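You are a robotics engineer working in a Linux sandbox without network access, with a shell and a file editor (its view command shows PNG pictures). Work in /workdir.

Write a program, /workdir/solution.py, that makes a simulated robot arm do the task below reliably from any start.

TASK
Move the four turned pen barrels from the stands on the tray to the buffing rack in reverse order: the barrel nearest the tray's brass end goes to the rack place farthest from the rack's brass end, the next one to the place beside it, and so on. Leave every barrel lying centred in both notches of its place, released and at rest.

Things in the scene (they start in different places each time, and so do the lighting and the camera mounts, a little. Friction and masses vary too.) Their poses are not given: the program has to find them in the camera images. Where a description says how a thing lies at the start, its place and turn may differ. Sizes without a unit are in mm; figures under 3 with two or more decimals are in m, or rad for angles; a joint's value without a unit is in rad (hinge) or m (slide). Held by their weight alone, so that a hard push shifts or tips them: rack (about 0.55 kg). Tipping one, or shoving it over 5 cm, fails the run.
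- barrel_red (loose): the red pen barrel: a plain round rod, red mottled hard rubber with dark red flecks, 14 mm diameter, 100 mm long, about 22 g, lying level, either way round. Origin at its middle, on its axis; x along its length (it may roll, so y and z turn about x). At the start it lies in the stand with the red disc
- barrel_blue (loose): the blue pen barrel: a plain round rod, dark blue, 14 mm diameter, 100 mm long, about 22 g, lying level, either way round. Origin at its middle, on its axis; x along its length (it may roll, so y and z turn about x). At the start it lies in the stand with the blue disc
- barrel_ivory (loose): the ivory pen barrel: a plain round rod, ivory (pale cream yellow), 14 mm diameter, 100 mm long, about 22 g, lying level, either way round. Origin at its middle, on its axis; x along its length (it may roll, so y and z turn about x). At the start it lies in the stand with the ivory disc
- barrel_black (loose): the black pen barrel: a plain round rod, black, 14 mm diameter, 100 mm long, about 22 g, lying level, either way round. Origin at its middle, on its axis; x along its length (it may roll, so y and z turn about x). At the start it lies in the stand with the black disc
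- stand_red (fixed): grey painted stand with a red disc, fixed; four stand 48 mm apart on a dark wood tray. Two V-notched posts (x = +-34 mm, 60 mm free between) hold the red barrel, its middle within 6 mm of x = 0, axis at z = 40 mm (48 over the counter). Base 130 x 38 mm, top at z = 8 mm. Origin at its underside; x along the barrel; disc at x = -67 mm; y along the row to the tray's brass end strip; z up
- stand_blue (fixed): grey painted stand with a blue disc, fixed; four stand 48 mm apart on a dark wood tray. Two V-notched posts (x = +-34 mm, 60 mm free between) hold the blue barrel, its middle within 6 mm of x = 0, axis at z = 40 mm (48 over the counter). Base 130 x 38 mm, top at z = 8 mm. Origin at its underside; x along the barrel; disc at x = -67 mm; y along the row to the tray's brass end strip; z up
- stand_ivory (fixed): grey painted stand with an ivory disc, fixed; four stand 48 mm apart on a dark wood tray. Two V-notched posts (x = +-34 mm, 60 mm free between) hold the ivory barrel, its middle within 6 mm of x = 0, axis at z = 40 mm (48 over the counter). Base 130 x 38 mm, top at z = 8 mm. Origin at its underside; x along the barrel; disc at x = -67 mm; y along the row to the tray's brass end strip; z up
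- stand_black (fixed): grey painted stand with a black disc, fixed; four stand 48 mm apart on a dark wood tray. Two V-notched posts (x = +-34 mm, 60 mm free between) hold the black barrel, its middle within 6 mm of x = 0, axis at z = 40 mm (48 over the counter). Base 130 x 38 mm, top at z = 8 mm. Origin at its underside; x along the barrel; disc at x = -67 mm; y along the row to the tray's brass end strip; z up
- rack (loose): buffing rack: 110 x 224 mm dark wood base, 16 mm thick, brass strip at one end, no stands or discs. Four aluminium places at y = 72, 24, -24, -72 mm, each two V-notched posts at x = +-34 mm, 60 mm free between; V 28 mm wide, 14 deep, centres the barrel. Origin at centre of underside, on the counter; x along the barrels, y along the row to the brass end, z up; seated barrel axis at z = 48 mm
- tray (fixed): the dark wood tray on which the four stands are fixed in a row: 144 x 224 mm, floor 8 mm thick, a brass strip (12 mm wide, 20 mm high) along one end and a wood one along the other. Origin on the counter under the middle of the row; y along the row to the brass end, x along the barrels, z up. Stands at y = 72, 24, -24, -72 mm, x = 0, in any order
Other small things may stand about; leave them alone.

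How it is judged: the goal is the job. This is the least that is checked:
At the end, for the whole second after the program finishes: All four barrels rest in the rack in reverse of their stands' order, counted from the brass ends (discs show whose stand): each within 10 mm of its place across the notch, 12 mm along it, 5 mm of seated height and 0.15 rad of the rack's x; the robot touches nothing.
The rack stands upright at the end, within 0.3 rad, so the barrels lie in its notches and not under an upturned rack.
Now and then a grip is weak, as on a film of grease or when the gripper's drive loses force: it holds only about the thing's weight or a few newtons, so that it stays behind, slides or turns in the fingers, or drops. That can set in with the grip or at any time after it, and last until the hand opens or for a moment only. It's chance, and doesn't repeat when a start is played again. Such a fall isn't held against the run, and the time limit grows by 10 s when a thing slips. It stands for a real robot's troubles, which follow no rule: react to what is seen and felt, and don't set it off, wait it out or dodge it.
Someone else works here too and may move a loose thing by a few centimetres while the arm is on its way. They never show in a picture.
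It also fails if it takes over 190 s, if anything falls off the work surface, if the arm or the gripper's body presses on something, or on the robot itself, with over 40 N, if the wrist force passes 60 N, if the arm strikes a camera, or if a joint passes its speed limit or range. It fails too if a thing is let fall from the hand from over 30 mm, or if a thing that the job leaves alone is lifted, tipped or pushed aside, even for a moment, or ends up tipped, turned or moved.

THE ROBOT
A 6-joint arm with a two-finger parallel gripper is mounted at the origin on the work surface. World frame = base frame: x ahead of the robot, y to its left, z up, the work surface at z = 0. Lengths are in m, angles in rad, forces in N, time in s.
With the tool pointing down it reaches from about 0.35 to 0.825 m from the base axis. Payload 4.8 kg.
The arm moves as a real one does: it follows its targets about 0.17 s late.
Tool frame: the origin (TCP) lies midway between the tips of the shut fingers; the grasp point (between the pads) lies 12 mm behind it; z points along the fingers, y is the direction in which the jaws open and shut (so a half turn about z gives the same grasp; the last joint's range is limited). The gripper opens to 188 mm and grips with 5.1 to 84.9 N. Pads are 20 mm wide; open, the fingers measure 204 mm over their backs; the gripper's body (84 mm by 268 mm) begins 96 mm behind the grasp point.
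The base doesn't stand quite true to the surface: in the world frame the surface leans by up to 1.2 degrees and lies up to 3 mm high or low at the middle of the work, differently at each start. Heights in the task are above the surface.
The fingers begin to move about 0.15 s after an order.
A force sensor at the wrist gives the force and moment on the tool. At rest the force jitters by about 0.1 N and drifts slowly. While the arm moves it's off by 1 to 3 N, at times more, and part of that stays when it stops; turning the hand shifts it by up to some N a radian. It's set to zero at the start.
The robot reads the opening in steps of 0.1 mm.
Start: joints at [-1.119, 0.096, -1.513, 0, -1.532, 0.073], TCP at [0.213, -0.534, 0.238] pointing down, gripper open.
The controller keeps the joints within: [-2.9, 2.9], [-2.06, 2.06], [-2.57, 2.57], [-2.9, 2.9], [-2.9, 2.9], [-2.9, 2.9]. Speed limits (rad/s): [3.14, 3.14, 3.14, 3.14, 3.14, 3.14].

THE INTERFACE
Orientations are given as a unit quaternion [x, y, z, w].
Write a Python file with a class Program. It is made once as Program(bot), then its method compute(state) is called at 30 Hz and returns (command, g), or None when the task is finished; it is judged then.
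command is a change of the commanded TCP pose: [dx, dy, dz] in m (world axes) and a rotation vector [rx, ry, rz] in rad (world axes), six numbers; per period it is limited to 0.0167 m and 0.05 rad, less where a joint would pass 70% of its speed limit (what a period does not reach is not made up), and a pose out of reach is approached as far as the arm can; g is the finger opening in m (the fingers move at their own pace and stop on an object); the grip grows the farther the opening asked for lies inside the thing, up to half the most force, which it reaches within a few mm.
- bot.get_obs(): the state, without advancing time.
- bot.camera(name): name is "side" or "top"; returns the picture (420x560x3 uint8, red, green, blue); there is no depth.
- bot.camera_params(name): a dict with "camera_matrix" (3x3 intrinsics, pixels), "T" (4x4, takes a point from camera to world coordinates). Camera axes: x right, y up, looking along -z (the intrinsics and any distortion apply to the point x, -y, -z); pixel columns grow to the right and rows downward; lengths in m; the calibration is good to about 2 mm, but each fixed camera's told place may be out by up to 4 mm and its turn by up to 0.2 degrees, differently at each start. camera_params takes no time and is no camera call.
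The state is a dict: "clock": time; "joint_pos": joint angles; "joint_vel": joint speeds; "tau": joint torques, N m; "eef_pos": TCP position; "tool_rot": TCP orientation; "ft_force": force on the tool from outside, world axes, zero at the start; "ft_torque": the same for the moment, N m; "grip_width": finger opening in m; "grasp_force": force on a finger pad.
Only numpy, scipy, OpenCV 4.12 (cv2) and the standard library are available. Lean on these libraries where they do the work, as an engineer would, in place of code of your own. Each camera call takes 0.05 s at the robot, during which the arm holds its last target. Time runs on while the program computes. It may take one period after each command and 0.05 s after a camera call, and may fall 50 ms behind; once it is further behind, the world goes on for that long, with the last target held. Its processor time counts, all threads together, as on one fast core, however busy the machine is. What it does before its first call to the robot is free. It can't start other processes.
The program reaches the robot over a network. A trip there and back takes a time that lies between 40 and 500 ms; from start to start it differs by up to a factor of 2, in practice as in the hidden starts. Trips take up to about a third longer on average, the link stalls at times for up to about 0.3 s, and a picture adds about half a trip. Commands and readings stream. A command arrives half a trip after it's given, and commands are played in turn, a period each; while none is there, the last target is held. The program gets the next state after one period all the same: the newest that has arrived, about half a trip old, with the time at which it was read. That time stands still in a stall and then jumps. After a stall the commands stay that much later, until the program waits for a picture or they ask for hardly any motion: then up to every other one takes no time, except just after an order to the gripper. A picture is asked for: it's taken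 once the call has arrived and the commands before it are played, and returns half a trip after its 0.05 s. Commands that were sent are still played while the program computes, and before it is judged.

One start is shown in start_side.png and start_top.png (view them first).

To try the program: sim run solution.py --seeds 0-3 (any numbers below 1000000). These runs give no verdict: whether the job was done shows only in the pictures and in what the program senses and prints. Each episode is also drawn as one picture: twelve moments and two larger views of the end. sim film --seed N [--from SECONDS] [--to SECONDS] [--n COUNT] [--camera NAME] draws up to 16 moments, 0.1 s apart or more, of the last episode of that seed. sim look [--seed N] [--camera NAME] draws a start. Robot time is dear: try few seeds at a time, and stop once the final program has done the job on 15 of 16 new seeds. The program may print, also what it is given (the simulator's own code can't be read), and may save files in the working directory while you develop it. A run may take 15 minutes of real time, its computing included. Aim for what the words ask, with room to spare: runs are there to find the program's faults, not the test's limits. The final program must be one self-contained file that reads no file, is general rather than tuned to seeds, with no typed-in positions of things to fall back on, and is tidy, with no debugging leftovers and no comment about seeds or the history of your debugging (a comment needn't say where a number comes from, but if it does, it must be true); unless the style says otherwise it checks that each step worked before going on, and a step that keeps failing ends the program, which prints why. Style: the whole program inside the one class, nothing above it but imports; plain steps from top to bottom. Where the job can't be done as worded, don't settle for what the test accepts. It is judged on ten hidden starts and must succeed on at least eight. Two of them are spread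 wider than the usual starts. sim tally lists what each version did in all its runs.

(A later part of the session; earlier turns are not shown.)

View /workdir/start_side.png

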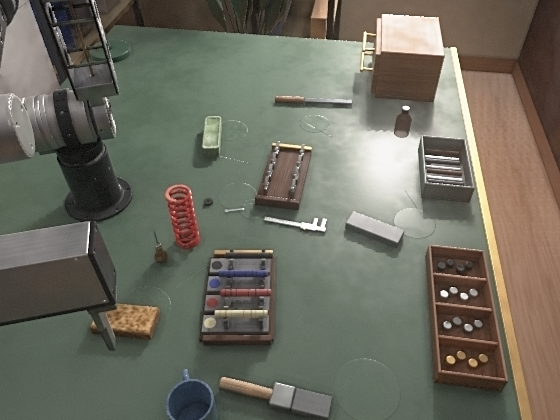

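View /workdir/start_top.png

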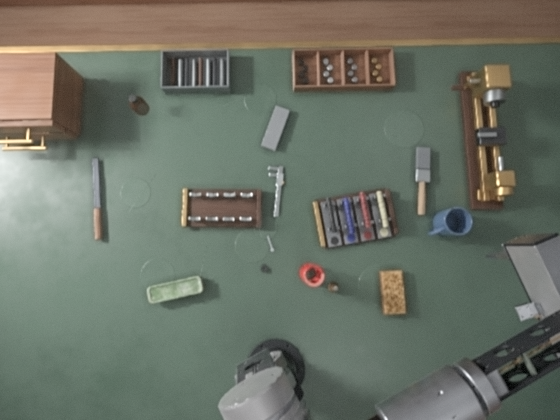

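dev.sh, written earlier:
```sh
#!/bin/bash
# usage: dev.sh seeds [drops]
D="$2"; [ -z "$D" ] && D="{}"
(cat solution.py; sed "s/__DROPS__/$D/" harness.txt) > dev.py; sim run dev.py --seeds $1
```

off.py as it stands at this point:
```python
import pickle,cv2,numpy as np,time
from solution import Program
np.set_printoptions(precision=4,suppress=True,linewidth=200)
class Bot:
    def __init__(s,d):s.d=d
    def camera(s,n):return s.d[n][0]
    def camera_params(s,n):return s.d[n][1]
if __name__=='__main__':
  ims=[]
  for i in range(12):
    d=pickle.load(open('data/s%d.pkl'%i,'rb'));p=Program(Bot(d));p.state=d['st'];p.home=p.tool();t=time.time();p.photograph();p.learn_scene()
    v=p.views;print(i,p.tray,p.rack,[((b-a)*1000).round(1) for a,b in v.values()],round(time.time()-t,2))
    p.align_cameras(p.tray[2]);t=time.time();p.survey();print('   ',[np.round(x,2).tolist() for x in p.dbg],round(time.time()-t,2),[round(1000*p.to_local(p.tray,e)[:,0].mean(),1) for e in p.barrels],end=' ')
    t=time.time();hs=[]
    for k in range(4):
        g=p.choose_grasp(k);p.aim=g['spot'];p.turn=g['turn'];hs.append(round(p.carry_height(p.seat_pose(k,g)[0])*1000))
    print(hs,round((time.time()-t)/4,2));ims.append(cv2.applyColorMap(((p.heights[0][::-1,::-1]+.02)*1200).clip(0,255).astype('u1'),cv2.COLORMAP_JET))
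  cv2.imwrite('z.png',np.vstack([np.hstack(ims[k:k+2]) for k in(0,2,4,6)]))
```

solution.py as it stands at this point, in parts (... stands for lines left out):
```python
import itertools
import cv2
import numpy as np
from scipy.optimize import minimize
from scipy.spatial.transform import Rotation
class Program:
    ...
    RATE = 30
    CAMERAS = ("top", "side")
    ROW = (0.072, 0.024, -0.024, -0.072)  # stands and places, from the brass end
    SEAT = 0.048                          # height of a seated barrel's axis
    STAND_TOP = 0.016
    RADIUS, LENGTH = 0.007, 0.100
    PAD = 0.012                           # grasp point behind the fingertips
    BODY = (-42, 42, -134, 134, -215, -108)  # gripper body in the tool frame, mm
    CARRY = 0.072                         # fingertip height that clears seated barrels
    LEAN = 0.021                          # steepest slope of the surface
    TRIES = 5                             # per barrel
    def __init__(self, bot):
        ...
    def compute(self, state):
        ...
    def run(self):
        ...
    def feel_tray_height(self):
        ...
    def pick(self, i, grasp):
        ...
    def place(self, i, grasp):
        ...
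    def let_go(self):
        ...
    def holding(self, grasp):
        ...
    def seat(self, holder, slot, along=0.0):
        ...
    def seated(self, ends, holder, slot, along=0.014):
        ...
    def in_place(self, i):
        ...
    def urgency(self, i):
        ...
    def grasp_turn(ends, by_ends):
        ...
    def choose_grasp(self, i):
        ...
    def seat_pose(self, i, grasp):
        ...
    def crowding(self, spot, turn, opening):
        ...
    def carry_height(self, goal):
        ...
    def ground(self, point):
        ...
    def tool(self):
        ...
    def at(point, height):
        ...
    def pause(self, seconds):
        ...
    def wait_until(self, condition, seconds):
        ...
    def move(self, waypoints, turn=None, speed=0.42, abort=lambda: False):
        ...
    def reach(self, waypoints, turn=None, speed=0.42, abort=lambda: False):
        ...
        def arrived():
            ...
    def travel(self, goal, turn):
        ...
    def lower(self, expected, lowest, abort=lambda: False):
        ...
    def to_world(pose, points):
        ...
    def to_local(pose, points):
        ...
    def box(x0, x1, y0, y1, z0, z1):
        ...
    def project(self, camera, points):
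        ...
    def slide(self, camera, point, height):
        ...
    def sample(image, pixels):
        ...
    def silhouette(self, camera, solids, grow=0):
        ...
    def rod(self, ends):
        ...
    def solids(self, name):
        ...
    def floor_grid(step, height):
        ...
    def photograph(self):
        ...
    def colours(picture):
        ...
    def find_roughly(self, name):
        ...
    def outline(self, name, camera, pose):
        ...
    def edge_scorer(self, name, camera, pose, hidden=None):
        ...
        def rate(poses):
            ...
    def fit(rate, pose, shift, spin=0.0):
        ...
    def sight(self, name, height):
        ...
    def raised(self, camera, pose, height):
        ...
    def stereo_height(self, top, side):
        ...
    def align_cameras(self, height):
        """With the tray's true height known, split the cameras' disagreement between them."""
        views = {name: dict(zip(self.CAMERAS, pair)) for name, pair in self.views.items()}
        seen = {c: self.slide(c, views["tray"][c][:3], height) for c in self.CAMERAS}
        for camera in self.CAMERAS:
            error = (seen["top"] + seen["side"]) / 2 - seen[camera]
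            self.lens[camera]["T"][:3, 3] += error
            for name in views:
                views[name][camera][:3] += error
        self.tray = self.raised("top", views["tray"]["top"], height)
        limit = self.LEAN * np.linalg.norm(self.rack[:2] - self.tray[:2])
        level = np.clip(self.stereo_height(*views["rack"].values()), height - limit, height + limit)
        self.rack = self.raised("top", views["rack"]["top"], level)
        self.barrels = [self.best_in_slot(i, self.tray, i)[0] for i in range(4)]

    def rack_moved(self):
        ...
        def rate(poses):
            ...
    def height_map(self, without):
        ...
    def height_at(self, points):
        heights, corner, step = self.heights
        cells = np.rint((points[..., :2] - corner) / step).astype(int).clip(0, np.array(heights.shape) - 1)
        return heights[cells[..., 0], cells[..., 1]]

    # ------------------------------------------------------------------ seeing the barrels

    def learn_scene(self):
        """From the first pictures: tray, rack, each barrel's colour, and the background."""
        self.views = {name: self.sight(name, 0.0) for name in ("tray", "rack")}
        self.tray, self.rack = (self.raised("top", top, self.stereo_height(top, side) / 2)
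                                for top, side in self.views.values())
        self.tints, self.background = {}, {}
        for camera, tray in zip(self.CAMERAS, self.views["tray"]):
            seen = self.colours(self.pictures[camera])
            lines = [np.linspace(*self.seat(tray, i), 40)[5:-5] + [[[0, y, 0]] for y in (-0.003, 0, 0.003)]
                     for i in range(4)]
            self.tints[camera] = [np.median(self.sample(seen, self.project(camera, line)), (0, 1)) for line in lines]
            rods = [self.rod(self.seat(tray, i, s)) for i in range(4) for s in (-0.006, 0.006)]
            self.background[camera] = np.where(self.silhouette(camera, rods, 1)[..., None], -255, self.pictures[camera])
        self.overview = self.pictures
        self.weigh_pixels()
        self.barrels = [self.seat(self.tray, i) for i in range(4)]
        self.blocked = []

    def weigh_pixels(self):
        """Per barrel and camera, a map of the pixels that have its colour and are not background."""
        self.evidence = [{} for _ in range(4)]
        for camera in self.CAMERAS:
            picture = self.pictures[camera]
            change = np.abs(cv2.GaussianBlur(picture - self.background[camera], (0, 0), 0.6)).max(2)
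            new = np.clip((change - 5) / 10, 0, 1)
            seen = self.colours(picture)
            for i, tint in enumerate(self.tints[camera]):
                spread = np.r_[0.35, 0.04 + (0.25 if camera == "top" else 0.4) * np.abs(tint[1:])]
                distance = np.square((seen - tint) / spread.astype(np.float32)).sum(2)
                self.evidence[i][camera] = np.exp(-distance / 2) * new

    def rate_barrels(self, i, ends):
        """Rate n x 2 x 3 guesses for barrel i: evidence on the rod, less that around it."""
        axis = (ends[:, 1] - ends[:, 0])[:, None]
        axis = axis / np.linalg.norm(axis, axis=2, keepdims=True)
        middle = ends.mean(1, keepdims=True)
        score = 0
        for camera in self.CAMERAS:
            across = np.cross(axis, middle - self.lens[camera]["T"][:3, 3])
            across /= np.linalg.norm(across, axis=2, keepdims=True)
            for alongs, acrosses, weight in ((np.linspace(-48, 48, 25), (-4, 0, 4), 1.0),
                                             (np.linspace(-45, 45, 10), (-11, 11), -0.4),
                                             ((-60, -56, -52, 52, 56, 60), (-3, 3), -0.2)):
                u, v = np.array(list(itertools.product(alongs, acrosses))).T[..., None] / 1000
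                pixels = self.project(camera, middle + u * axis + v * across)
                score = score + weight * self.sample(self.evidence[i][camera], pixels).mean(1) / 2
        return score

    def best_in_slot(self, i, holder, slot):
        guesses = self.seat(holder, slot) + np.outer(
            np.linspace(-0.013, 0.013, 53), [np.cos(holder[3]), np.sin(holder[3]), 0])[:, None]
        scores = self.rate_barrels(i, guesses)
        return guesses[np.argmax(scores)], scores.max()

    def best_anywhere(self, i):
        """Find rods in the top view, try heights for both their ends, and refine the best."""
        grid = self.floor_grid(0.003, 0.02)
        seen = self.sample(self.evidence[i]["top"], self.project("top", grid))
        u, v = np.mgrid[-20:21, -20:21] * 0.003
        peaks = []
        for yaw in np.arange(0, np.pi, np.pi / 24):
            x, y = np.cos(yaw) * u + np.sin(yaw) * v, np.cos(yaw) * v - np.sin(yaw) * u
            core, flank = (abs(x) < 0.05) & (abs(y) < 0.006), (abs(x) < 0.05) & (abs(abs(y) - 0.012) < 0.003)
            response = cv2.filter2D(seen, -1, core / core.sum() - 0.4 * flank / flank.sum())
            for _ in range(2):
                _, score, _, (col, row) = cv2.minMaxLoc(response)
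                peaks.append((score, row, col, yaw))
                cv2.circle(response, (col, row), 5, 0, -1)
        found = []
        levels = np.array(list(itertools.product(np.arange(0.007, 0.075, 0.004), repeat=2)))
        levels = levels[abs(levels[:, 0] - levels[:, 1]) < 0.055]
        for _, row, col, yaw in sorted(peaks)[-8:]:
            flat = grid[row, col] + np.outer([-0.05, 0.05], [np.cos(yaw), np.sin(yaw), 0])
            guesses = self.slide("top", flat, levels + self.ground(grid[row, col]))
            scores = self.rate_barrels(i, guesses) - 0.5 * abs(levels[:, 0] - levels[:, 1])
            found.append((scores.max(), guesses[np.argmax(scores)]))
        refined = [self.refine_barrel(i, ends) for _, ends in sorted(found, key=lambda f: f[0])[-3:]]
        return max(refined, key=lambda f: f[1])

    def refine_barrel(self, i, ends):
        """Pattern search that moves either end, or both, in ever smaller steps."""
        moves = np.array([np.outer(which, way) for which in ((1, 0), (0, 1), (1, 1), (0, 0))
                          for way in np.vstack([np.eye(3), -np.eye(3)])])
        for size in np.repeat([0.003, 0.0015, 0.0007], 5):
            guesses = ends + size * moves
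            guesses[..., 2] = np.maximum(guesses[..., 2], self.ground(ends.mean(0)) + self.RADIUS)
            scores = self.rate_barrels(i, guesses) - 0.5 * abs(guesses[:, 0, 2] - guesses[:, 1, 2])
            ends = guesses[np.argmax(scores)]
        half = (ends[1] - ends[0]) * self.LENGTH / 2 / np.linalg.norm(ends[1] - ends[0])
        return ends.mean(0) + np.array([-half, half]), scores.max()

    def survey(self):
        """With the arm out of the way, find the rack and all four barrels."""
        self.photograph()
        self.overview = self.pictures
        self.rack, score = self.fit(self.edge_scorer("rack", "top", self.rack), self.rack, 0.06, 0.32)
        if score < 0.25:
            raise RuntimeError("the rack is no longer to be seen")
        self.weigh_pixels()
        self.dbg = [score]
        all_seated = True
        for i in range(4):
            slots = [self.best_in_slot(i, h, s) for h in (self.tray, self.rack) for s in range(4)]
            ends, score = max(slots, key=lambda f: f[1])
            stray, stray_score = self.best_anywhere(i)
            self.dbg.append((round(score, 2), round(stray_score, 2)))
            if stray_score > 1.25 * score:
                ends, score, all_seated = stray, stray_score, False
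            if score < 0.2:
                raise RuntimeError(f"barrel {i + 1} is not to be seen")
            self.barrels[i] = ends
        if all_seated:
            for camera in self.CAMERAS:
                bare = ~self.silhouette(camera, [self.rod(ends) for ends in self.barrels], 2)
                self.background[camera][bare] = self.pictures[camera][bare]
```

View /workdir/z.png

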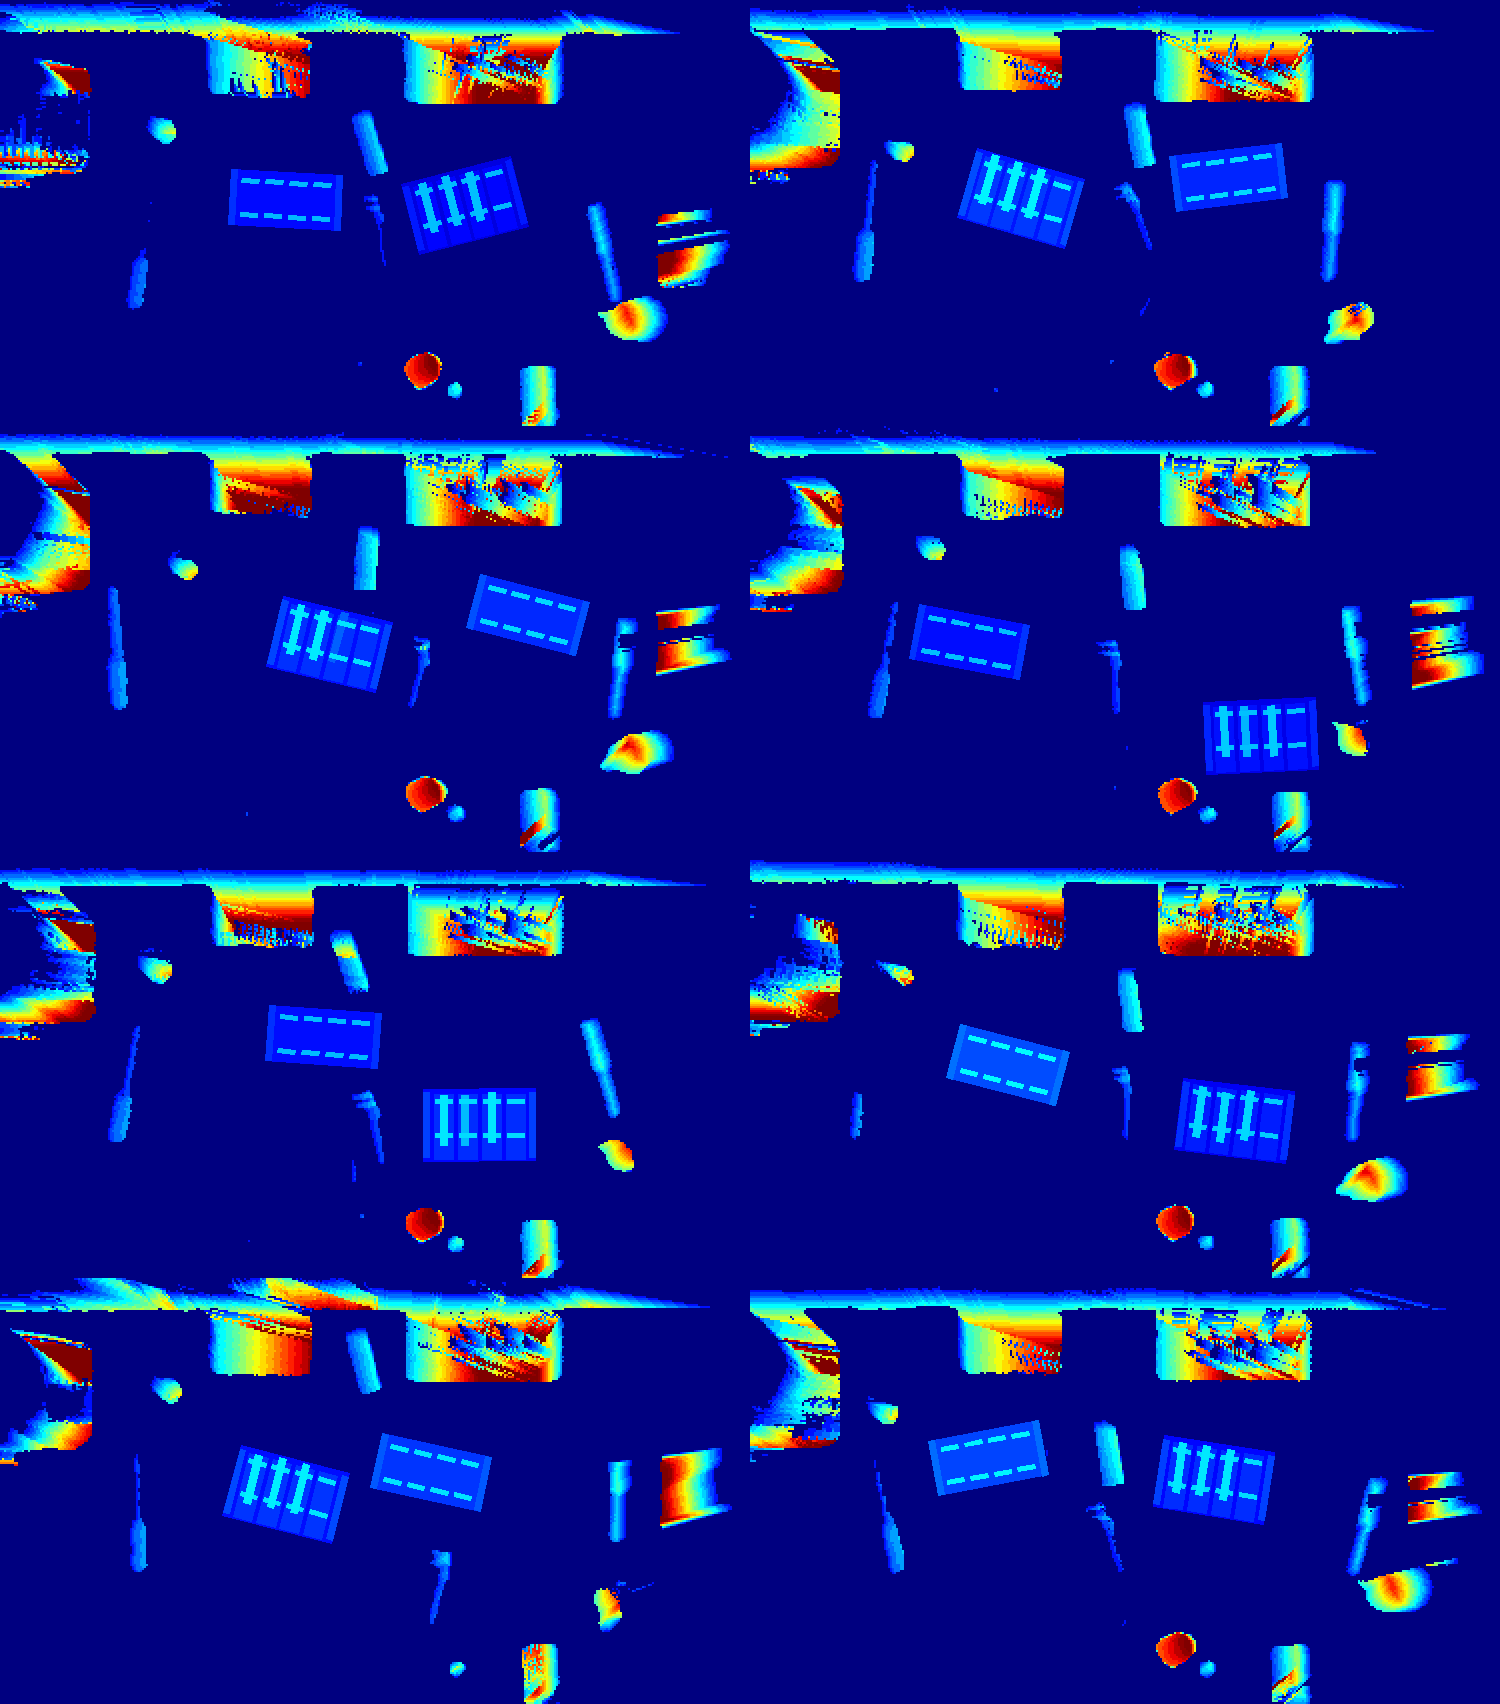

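```bash
cd /workdir; cat > v1.py <<'E'
from off import *
rows=[]
for i in range(12):
    d=pickle.load(open('data/s%d.pkl'%i,'rb'));p=Program(Bot(d));p.state=d['st'];p.home=p.tool();p.photograph();p.learn_scene();p.align_cameras(p.tray[2])
    k=np.argmin([np.abs(t[1:]).sum() for t in p.tints['top']]);r=[]
    for c in p.CAMERAS:
        X,Y=np.meshgrid(np.arange(-.08,.08,.0005),p.ROW[k]+np.arange(.025,-.025,-.0005))
        P=p.to_world(p.tray,np.c_[X.ravel(),Y.ravel(),0*X.ravel()+.048]).reshape(X.shape+(3,));uv=p.project(c,P)
        a=(p.sample(p.pictures[c],uv)*1.6).clip(0,255).astype('u1');e=np.dstack([(p.sample(p.evidence[k][c],uv)*255).astype('u1')]*3)
        x=p.to_local(p.tray,p.barrels[k])[:,0]
        for im in(a,e):
            for xx in x: cv2.line(im,(int((xx+.08)/.0005),0),(int((xx+.08)/.0005),25),(255,255,0))
        r+=[a,e]
    rows.append(np.hstack(r))
cv2.imwrite('z.png',np.vstack(rows)[...,::-1])
E
python3 v1.py
```

View /workdir/z.png

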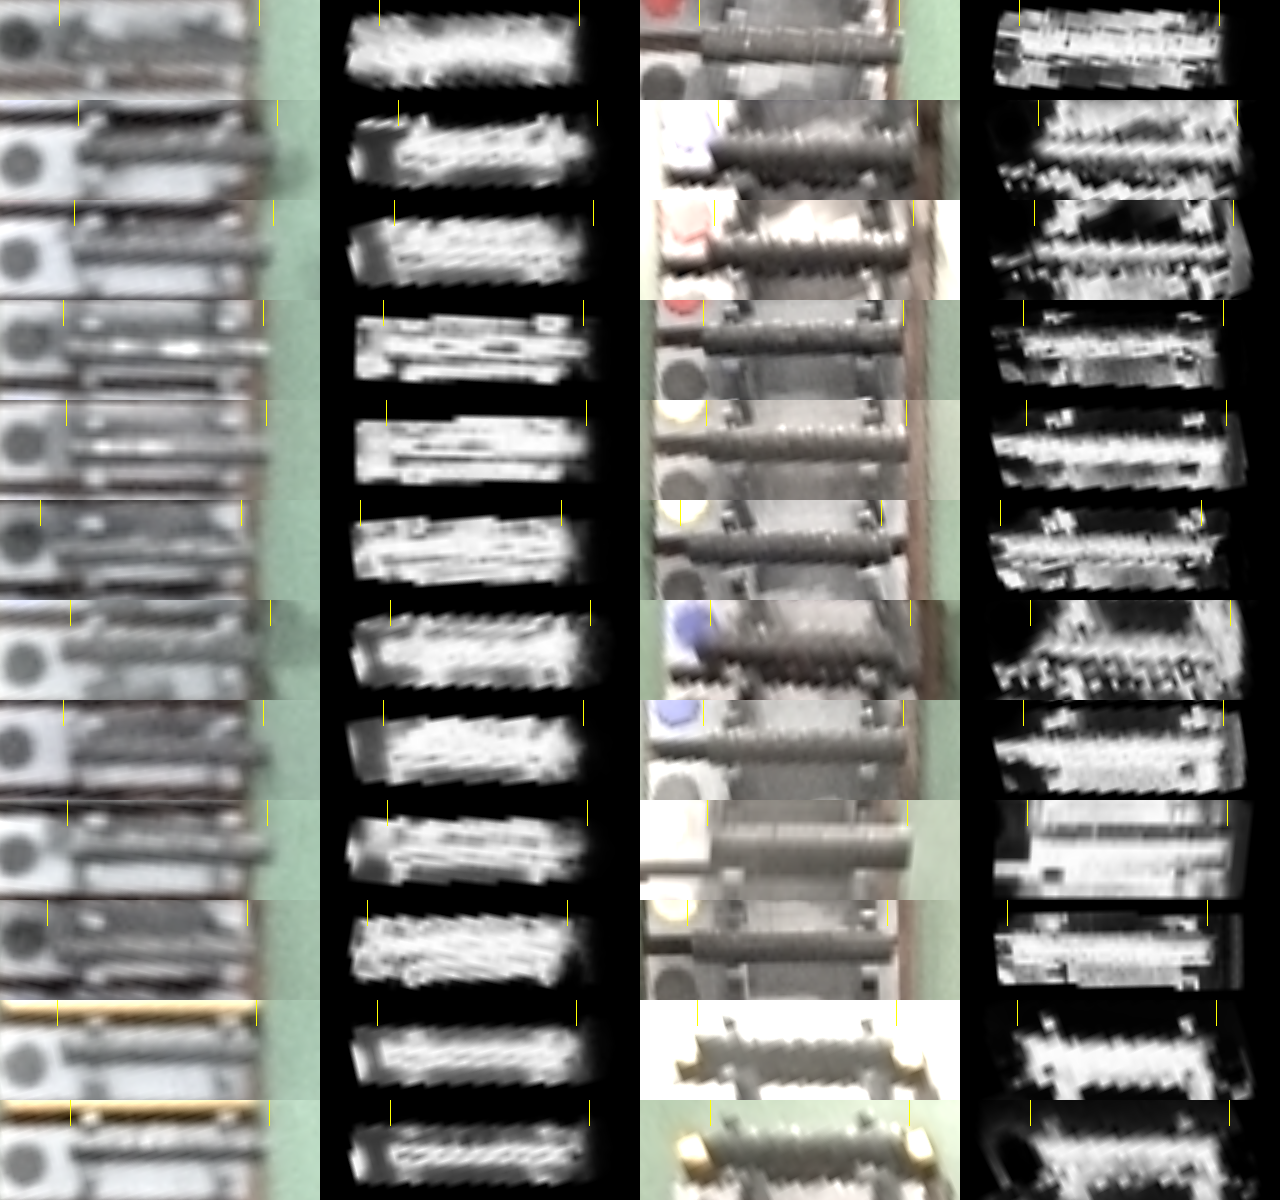

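```bash
cd /workdir; python3 - <<'E'
s=open('solution.py').read()
a=s.index("    def learn_scene(self):");b=s.index("    def rate_barrels(")
s=s[:a]+'''    def learn_scene(self):
        """From the first pictures: the tray, the rack and each barrel's colour."""
        self.views = {name: self.sight(name, 0.0) for name in ("tray", "rack")}
        self.tray, self.rack = (self.raised("top", top, self.stereo_height(top, side) / 2)
                                for top, side in self.views.values())
        self.tints = {}
        for camera, tray in zip(self.CAMERAS, self.views["tray"]):
            seen = self.colours(self.pictures[camera])
            lines = [np.linspace(*self.seat(tray, i), 40)[5:-5] + [[[0, y, 0]] for y in (-0.003, 0, 0.003)]
                     for i in range(4)]
            self.tints[camera] = [np.median(self.sample(seen, self.project(camera, line)), (0, 1)) for line in lines]
        self.overview = self.pictures
        self.barrels = [self.seat(self.tray, i) for i in range(4)]
        self.blocked = []

    def centre_on_ends(self, ends, reach):
        """Slide a barrel along its axis to where the colour changes most at both ends."""
        axis = (ends[1] - ends[0]) / self.LENGTH
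        shifts = np.linspace(-reach, reach, 29)
        score = 0
        for camera in self.CAMERAS:
            seen = self.colours(self.pictures[camera]) * np.float32([1, 4, 3])
            across = np.cross(axis, ends.mean(0) - self.lens[camera]["T"][:3, 3])
            line = np.outer([-0.004, -0.002, 0, 0.002, 0.004], across / np.linalg.norm(across))

            def colour_at(along):
                points = ends.mean(0) + np.outer(shifts + along, axis)[:, None] + line
                return self.sample(seen, self.project(camera, points))

            for side in (-1, 1):
                body = (colour_at(side * 0.044) + colour_at(side * 0.040)) / 2
                inside, outside = (np.linalg.norm(colour_at(side * a) - body, axis=2).mean(1) for a in (0.048, 0.052))
                score = score + np.tanh(2 * (outside - inside))
        return ends + shifts[np.argmax(score)] * axis

    def weigh_pixels(self, i):
        """Map the evidence for barrel i: pixels of its colour that have changed since it was
        last seen seated or, where it lay then, have not. Returns the share that have not."""
        before, ends = self.last_seated[i]
        self.evidence, kept = {}, []
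        for camera in self.CAMERAS:
            picture, tint = self.pictures[camera], self.tints[camera][i]
            change = cv2.absdiff(*(cv2.GaussianBlur(p, (0, 0), 0.6) for p in (picture, before[camera])))
            new = np.clip((np.maximum.reduce(cv2.split(change)) - 5) / 10, 0, 1)
            own = self.silhouette(camera, [self.rod(ends)])
            new[own] = 1 - new[own]
            spread = np.r_[0.35, 0.04 + (0.25 if camera == "top" else 0.4) * np.abs(tint[1:])]
            distance = sum(cv2.split(np.square((self.colours(picture) - tint) / spread.astype(np.float32))))
            self.evidence[camera] = np.exp(-distance / 2) * new
            kept.append(new[own].mean())
        return min(kept)

'''+s[b:]
s=s.replace("self.evidence[i][","self.evidence[").replace("rate_barrels(i, ","rate_barrels(").replace("rate_barrels(self, i, ","rate_barrels(self, ").replace("guesses for barrel i:","guesses for a barrel:")
s=s.replace("best_in_slot(self, i, ","best_in_slot(self, ").replace("best_anywhere(self, i)","best_anywhere(self)").replace("refine_barrel(self, i, ","refine_barrel(self, ").replace("refine_barrel(i, ","refine_barrel(")
s=s.replace("        self.barrels = [self.best_in_slot(i, self.tray, i)[0] for i in range(4)]\n","""        self.barrels = [self.centre_on_ends(self.seat(self.tray, i), 0.007) for i in range(4)]
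        self.last_seated = [(self.pictures, ends) for ends in self.barrels]
""")
a=s.index("        self.weigh_pixels()\n        self.dbg")
s=s[:a]+'''        self.dbg = [score]
        for i in range(4):
            kept = self.weigh_pixels(i)
            self.dbg.append(kept)
            if kept > 0.9:
                self.barrels[i] = self.last_seated[i][1]
                continue
            slots = [self.best_in_slot(h, s) for h in (self.tray, self.rack) for s in range(4)]
            ends, score = max(slots, key=lambda f: f[1])
            stray, stray_score = self.best_anywhere()
            self.dbg.append((score, stray_score))
            if max(score, stray_score) < 0.2:
                raise RuntimeError(f"barrel {i + 1} is not to be seen")
            if stray_score > 1.25 * score:
                self.barrels[i] = stray
            else:
                self.barrels[i] = self.centre_on_ends(ends, 0.003)
                self.last_seated[i] = (self.pictures, self.barrels[i])
'''
open('solution.py','w').write(s)
h=open('harness.txt').read()
h=h.replace("        d['background']={c:v.astype('i2') for c,v in getattr(s,'background',{}).items()} if kind=='survey' else None\n","        if kind=='survey': d['last_seated']=[({c:v.astype('u1') for c,v in p.items()},e) for p,e in s.last_seated]\n")
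open('harness.txt','w').write(h)
E
sed -i "s/round(1000\*p.to_local(p.tray,e)\[:,0\].mean(),1)/float(round(1000*p.to_local(p.tray,e)[:,0].mean(),1))/; s/p.align_cameras(p.tray\[2\]);/p.align_cameras(p.tray[2]);d['top']=d['top2'];/" off.py; python3 off.py | grep '^  '; ./dev.sh 0-2
```

```text
    [0.49, 1.0, 1.0, 1.0, 1.0] 0.86 [0.5, 0.5, -0.5, 2.5] [65, 65, 65, 65] 0.13
    [0.52, 1.0, 1.0, 1.0, 1.0] 0.82 [5.0, -0.0, 3.0, 6.0] [82, 82, 82, 82] 0.13
    [0.51, 1.0, 1.0, 1.0, 1.0] 0.82 [1.5, -0.5, 4.0, -3.5] [102, 102, 102, 102] 0.13
    [0.61, 1.0, 1.0, 1.0, 1.0] 0.8 [1.5, 2.0, -2.0, -3.5] [66, 66, 66, 72] 0.13
    [0.54, 1.0, 1.0, 1.0, 1.0] 0.8 [-2.5, 4.0, 1.0, -3.0] [71, 72, 73, 73] 0.12
    [0.54, 1.0, 1.0, 1.0, 1.0] 0.8 [-5.0, -5.0, 2.0, -3.5] [77, 78, 79, 80] 0.13
    [0.46, 1.0, 1.0, 1.0, 1.0] 0.86 [-0.5, -2.0, 4.5, 5.0] [74, 74, 74, 74] 0.12
    [0.56, 1.0, 1.0, 1.0, 1.0] 0.9 [-0.5, 3.5, 0.0, 2.0] [82, 82, 82, 82] 0.12
    [0.54, 1.0, 1.0, 1.0, 1.0] 0.66 [-1.0, 1.5, -3.5, 5.0] [102, 102, 102, 102] 0.09
    [0.53, 1.0, 1.0, 1.0, 1.0] 0.58 [5.5, -3.0, -4.0, -0.5] [73, 73, 73, 73] 0.09
    [0.56, 1.0, 1.0, 1.0, 1.0] 0.66 [-1.5, -5.0, -2.5, -2.0] [82, 79, 82, 79] 0.09
    [0.5, 1.0, 1.0, 1.0, 1.0] 0.57 [5.5, -2.5, -1.5, 0.0] [75, 75, 74, 74] 0.09
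seed 0: ran (138.54 s, 9.08 s of it while the program computed)
  peaks (forces smoothed over 0.04 s; joint_speed as a share of its limit): {'wrist_N': 10.46, 'joint_speed': 0.24}
  printed:
    13.5 tray [ 0.6156  0.1978  0.0107 -0.2807] d [-3.  -4.2  7.7  0. ] rack [ 0.6445 -0.2111  0.0078  0.1261] [np.float64(5.0), np.float64(6.0), np.float64(3.0), np.float64(7.0)]
    27.3 placed 0 h 92 felt -5.1 F [-0.6  1.1  4.5] minGF 42.4 w 13.1-13.1
    32.0 survey cpu 1.55 rack d [ 0.2 -0.3  0.   2.9] [0.51, 0.019999999552965164, [0.6, 0.67], 0.9200000166893005, 0.8899999856948853, [0.62, 0.64], 1.0]
          R-3.9 T6.0 T3.0 T7.0
    53.9 placed 1 h 92 felt -5.3 F [-0.4  1.9  4. ] minGF 42.4 w 13.1-13.1
    58.5 survey cpu 1.48 rack d [0. 0. 0. 0.] [0.49, 0.9300000071525574, 0.019999999552965164, [0.71, 0.72], 0.800000011920929, [0.58, 0.6], 0.8899999856948853, [0.62, 0.64]]
          R-3.9 R-8.9 T3.1 T6.7
    77.3 placed 1 h 80 felt -1.9 F [-1.   1.4  2.1] minGF 42.4 w 13.1-13.1
    82.1 survey cpu 0.96 rack d [ 0.4 -0.2  0.   0.3] [0.5, 0.9100000262260437, 0.6800000071525574, [0.52, 0.54], 1.0, 1.0]
          R-4.2 R1.5 T3.1 T6.7
    104.4 placed 2 h 83 felt None F [-0.5  0.7 -1.2] minGF 3.7 w 13.1-13.8
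    Barrel 3: no notch was felt under it; looking again.
    109.3 survey cpu 1.20 rack d [0. 0. 0. 0.] [0.48, 0.7900000214576721, [0.6, 0.69], 0.9599999785423279, 0.019999999552965164, [0.56, 0.57], 0.8100000023841858, [0.55, 0.6]]
          R-4.6 R1.5 R-2.0 T6.6
    129.7 placed 3 h 92 felt -2.8 F [-0.4  2.5  2.3] minGF 42.4 w 13.1-13.1
    134.6 survey cpu 1.19 rack d [0. 0. 0. 0.] [0.47, 0.9800000190734863, 0.8100000023841858, [0.75, 0.76], 0.8600000143051147, [0.6, 0.61], 0.09000000357627869, [0.22, 0.25]]
          R-4.6 R-0.6 R-2.3 R-3.1
    Done: all four barrels are seen seated in the rack, in reverse order.
    134.6 key 313144
seed 1: ran (103.27 s, 6.32 s of it while the program computed)
  peaks (forces smoothed over 0.04 s; joint_speed as a share of its limit): {'wrist_N': 12.53, 'joint_speed': 0.25}
  printed:
    10.5 tray [ 0.6021 -0.1795 -0.001   0.2537] d [ 0.6 -5.1  6.8  0. ] rack [ 0.6004  0.1735 -0.0012 -0.0494] [np.float64(0.5), np.float64(0.5), np.float64(0.0), np.float64(2.5)]
    22.8 placed 3 h 72 felt -1.4 F [-0.6  0.2  3.8] minGF 42.4 w 13.1-13.1
    28.7 survey cpu 1.08 rack d [ 0.1  0.4  0.  -1.2] [0.48, 1.0, 1.0, 1.0, 0.029999999329447746, [0.75, 0.77]]
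          T0.5 T0.5 T0.0 R0.0
    47.9 placed 2 h 71 felt -2.6 F [-0.8 -0.3  4.1] minGF 42.4 w 13.1-13.1
    53.5 survey cpu 0.90 rack d [-0.1 -0.1  0.  -1.9] [0.47, 1.0, 1.0, 0.1899999976158142, [0.41, 0.43], 1.0]
          T0.5 T0.5 R1.5 R-0.1
    70.7 placed 1 h 71 felt 3.4 F [-0.7  0.8  4.4] minGF 1.6 w 13.1-13.9
    76.2 survey cpu 0.95 rack d [0.6 0.3 0.  5.2] [0.45, 1.0, 0.009999999776482582, [0.63, 0.67], 1.0, 1.0]
          T0.5 R-2.6 R1.1 R-0.3
    94.5 placed 0 h 71 felt -2.8 F [-1.7 -0.1  7.5] minGF 42.4 w 13.1-13.1
    100.2 survey cpu 0.76 rack d [ 0.1 -0.4  0.  -0.7] [0.45, 0.019999999552965164, [0.62, 0.64], 0.9900000095367432, 1.0, 1.0]
          R0.1 R-2.7 R0.9 R-0.4
    Done: all four barrels are seen seated in the rack, in reverse order.
    100.2 key 317737
seed 2: ran (103.93 s, 8.49 s of it while the program computed)
  peaks (forces smoothed over 0.04 s; joint_speed as a share of its limit): {'wrist_N': 8.68, 'joint_speed': 0.24}; upsets: ['rack was moved 19 mm at 15.9 s']
  printed:
    12.1 tray [ 0.5764  0.0845  0.0069 -0.2327] d [-1.1 -2.5  5.5  0. ] rack [ 0.6218 -0.3083  0.0056 -0.255 ] [np.float64(1.5), np.float64(-0.5), np.float64(4.0), np.float64(-3.0)]
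    17.7 hover [17.  -9.2  0.   9.1] 0.57 [16.8 -8.9  0.   7.7] 0.57
    The rack has been moved; following it.
    26.8 placed 0 h 82 felt -6.0 F [-0.5 -0.9  4.4] minGF 42.4 w 13.1-13.1
    31.0 survey cpu 1.89 rack d [-0.5  0.3  0.  -4. ] [0.49, 0.029999999329447746, [0.65, 0.71], 0.800000011920929, [0.52, 0.55], 0.8299999833106995, [0.55, 0.66], 1.0]
          R-0.2 T-0.6 T2.0 T-3.0
    50.9 placed 1 h 82 felt -5.5 F [0.  0.2 1.8] minGF 42.4 w 13.1-13.1
    55.1 survey cpu 1.43 rack d [ 0.7 -0.3  0.   5.8] [0.48, 0.9599999785423279, 0.009999999776482582, [0.5, 0.57], 0.7699999809265137, [0.48, 0.58], 0.8999999761581421, [0.58, 0.61]]
          R-1.4 R-0.4 T4.0 T-3.4
    74.2 placed 2 h 82 felt -3.7 F [-0.3 -0.3  0.6] minGF 42.4 w 13.1-13.1
    78.6 survey cpu 1.47 rack d [ 0.2  0.1  0.  -4.8] [0.47, 0.9399999976158142, 0.9100000262260437, 0.1599999964237213, [0.32, 0.34], 0.8299999833106995, [0.54, 0.55]]
          R-1.2 R-0.4 R-1.1 T-3.4
    96.5 placed 3 h 82 felt -2.6 F [-0.3 -0.1  1.4] minGF 42.4 w 13.1-13.1
    100.8 survey cpu 1.01 rack d [0. 0. 0. 0.] [0.46, 0.9399999976158142, 0.9200000166893005, 0.8799999952316284, [0.44, 0.46], 0.009999999776482582, [0.54, 0.54]]
          R-1.2 R-0.4 R-1.2 R-0.8
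    Done: all four barrels are seen seated in the rack, in reverse order.
    100.8 key 303119
seed 0 drawn, picture: /workdir/pics/film_16_0.png
seed 1 drawn, picture: /workdir/pics/film_16_1.png
seed 2 drawn, picture: /workdir/pics/film_16_2.png
3 run
```

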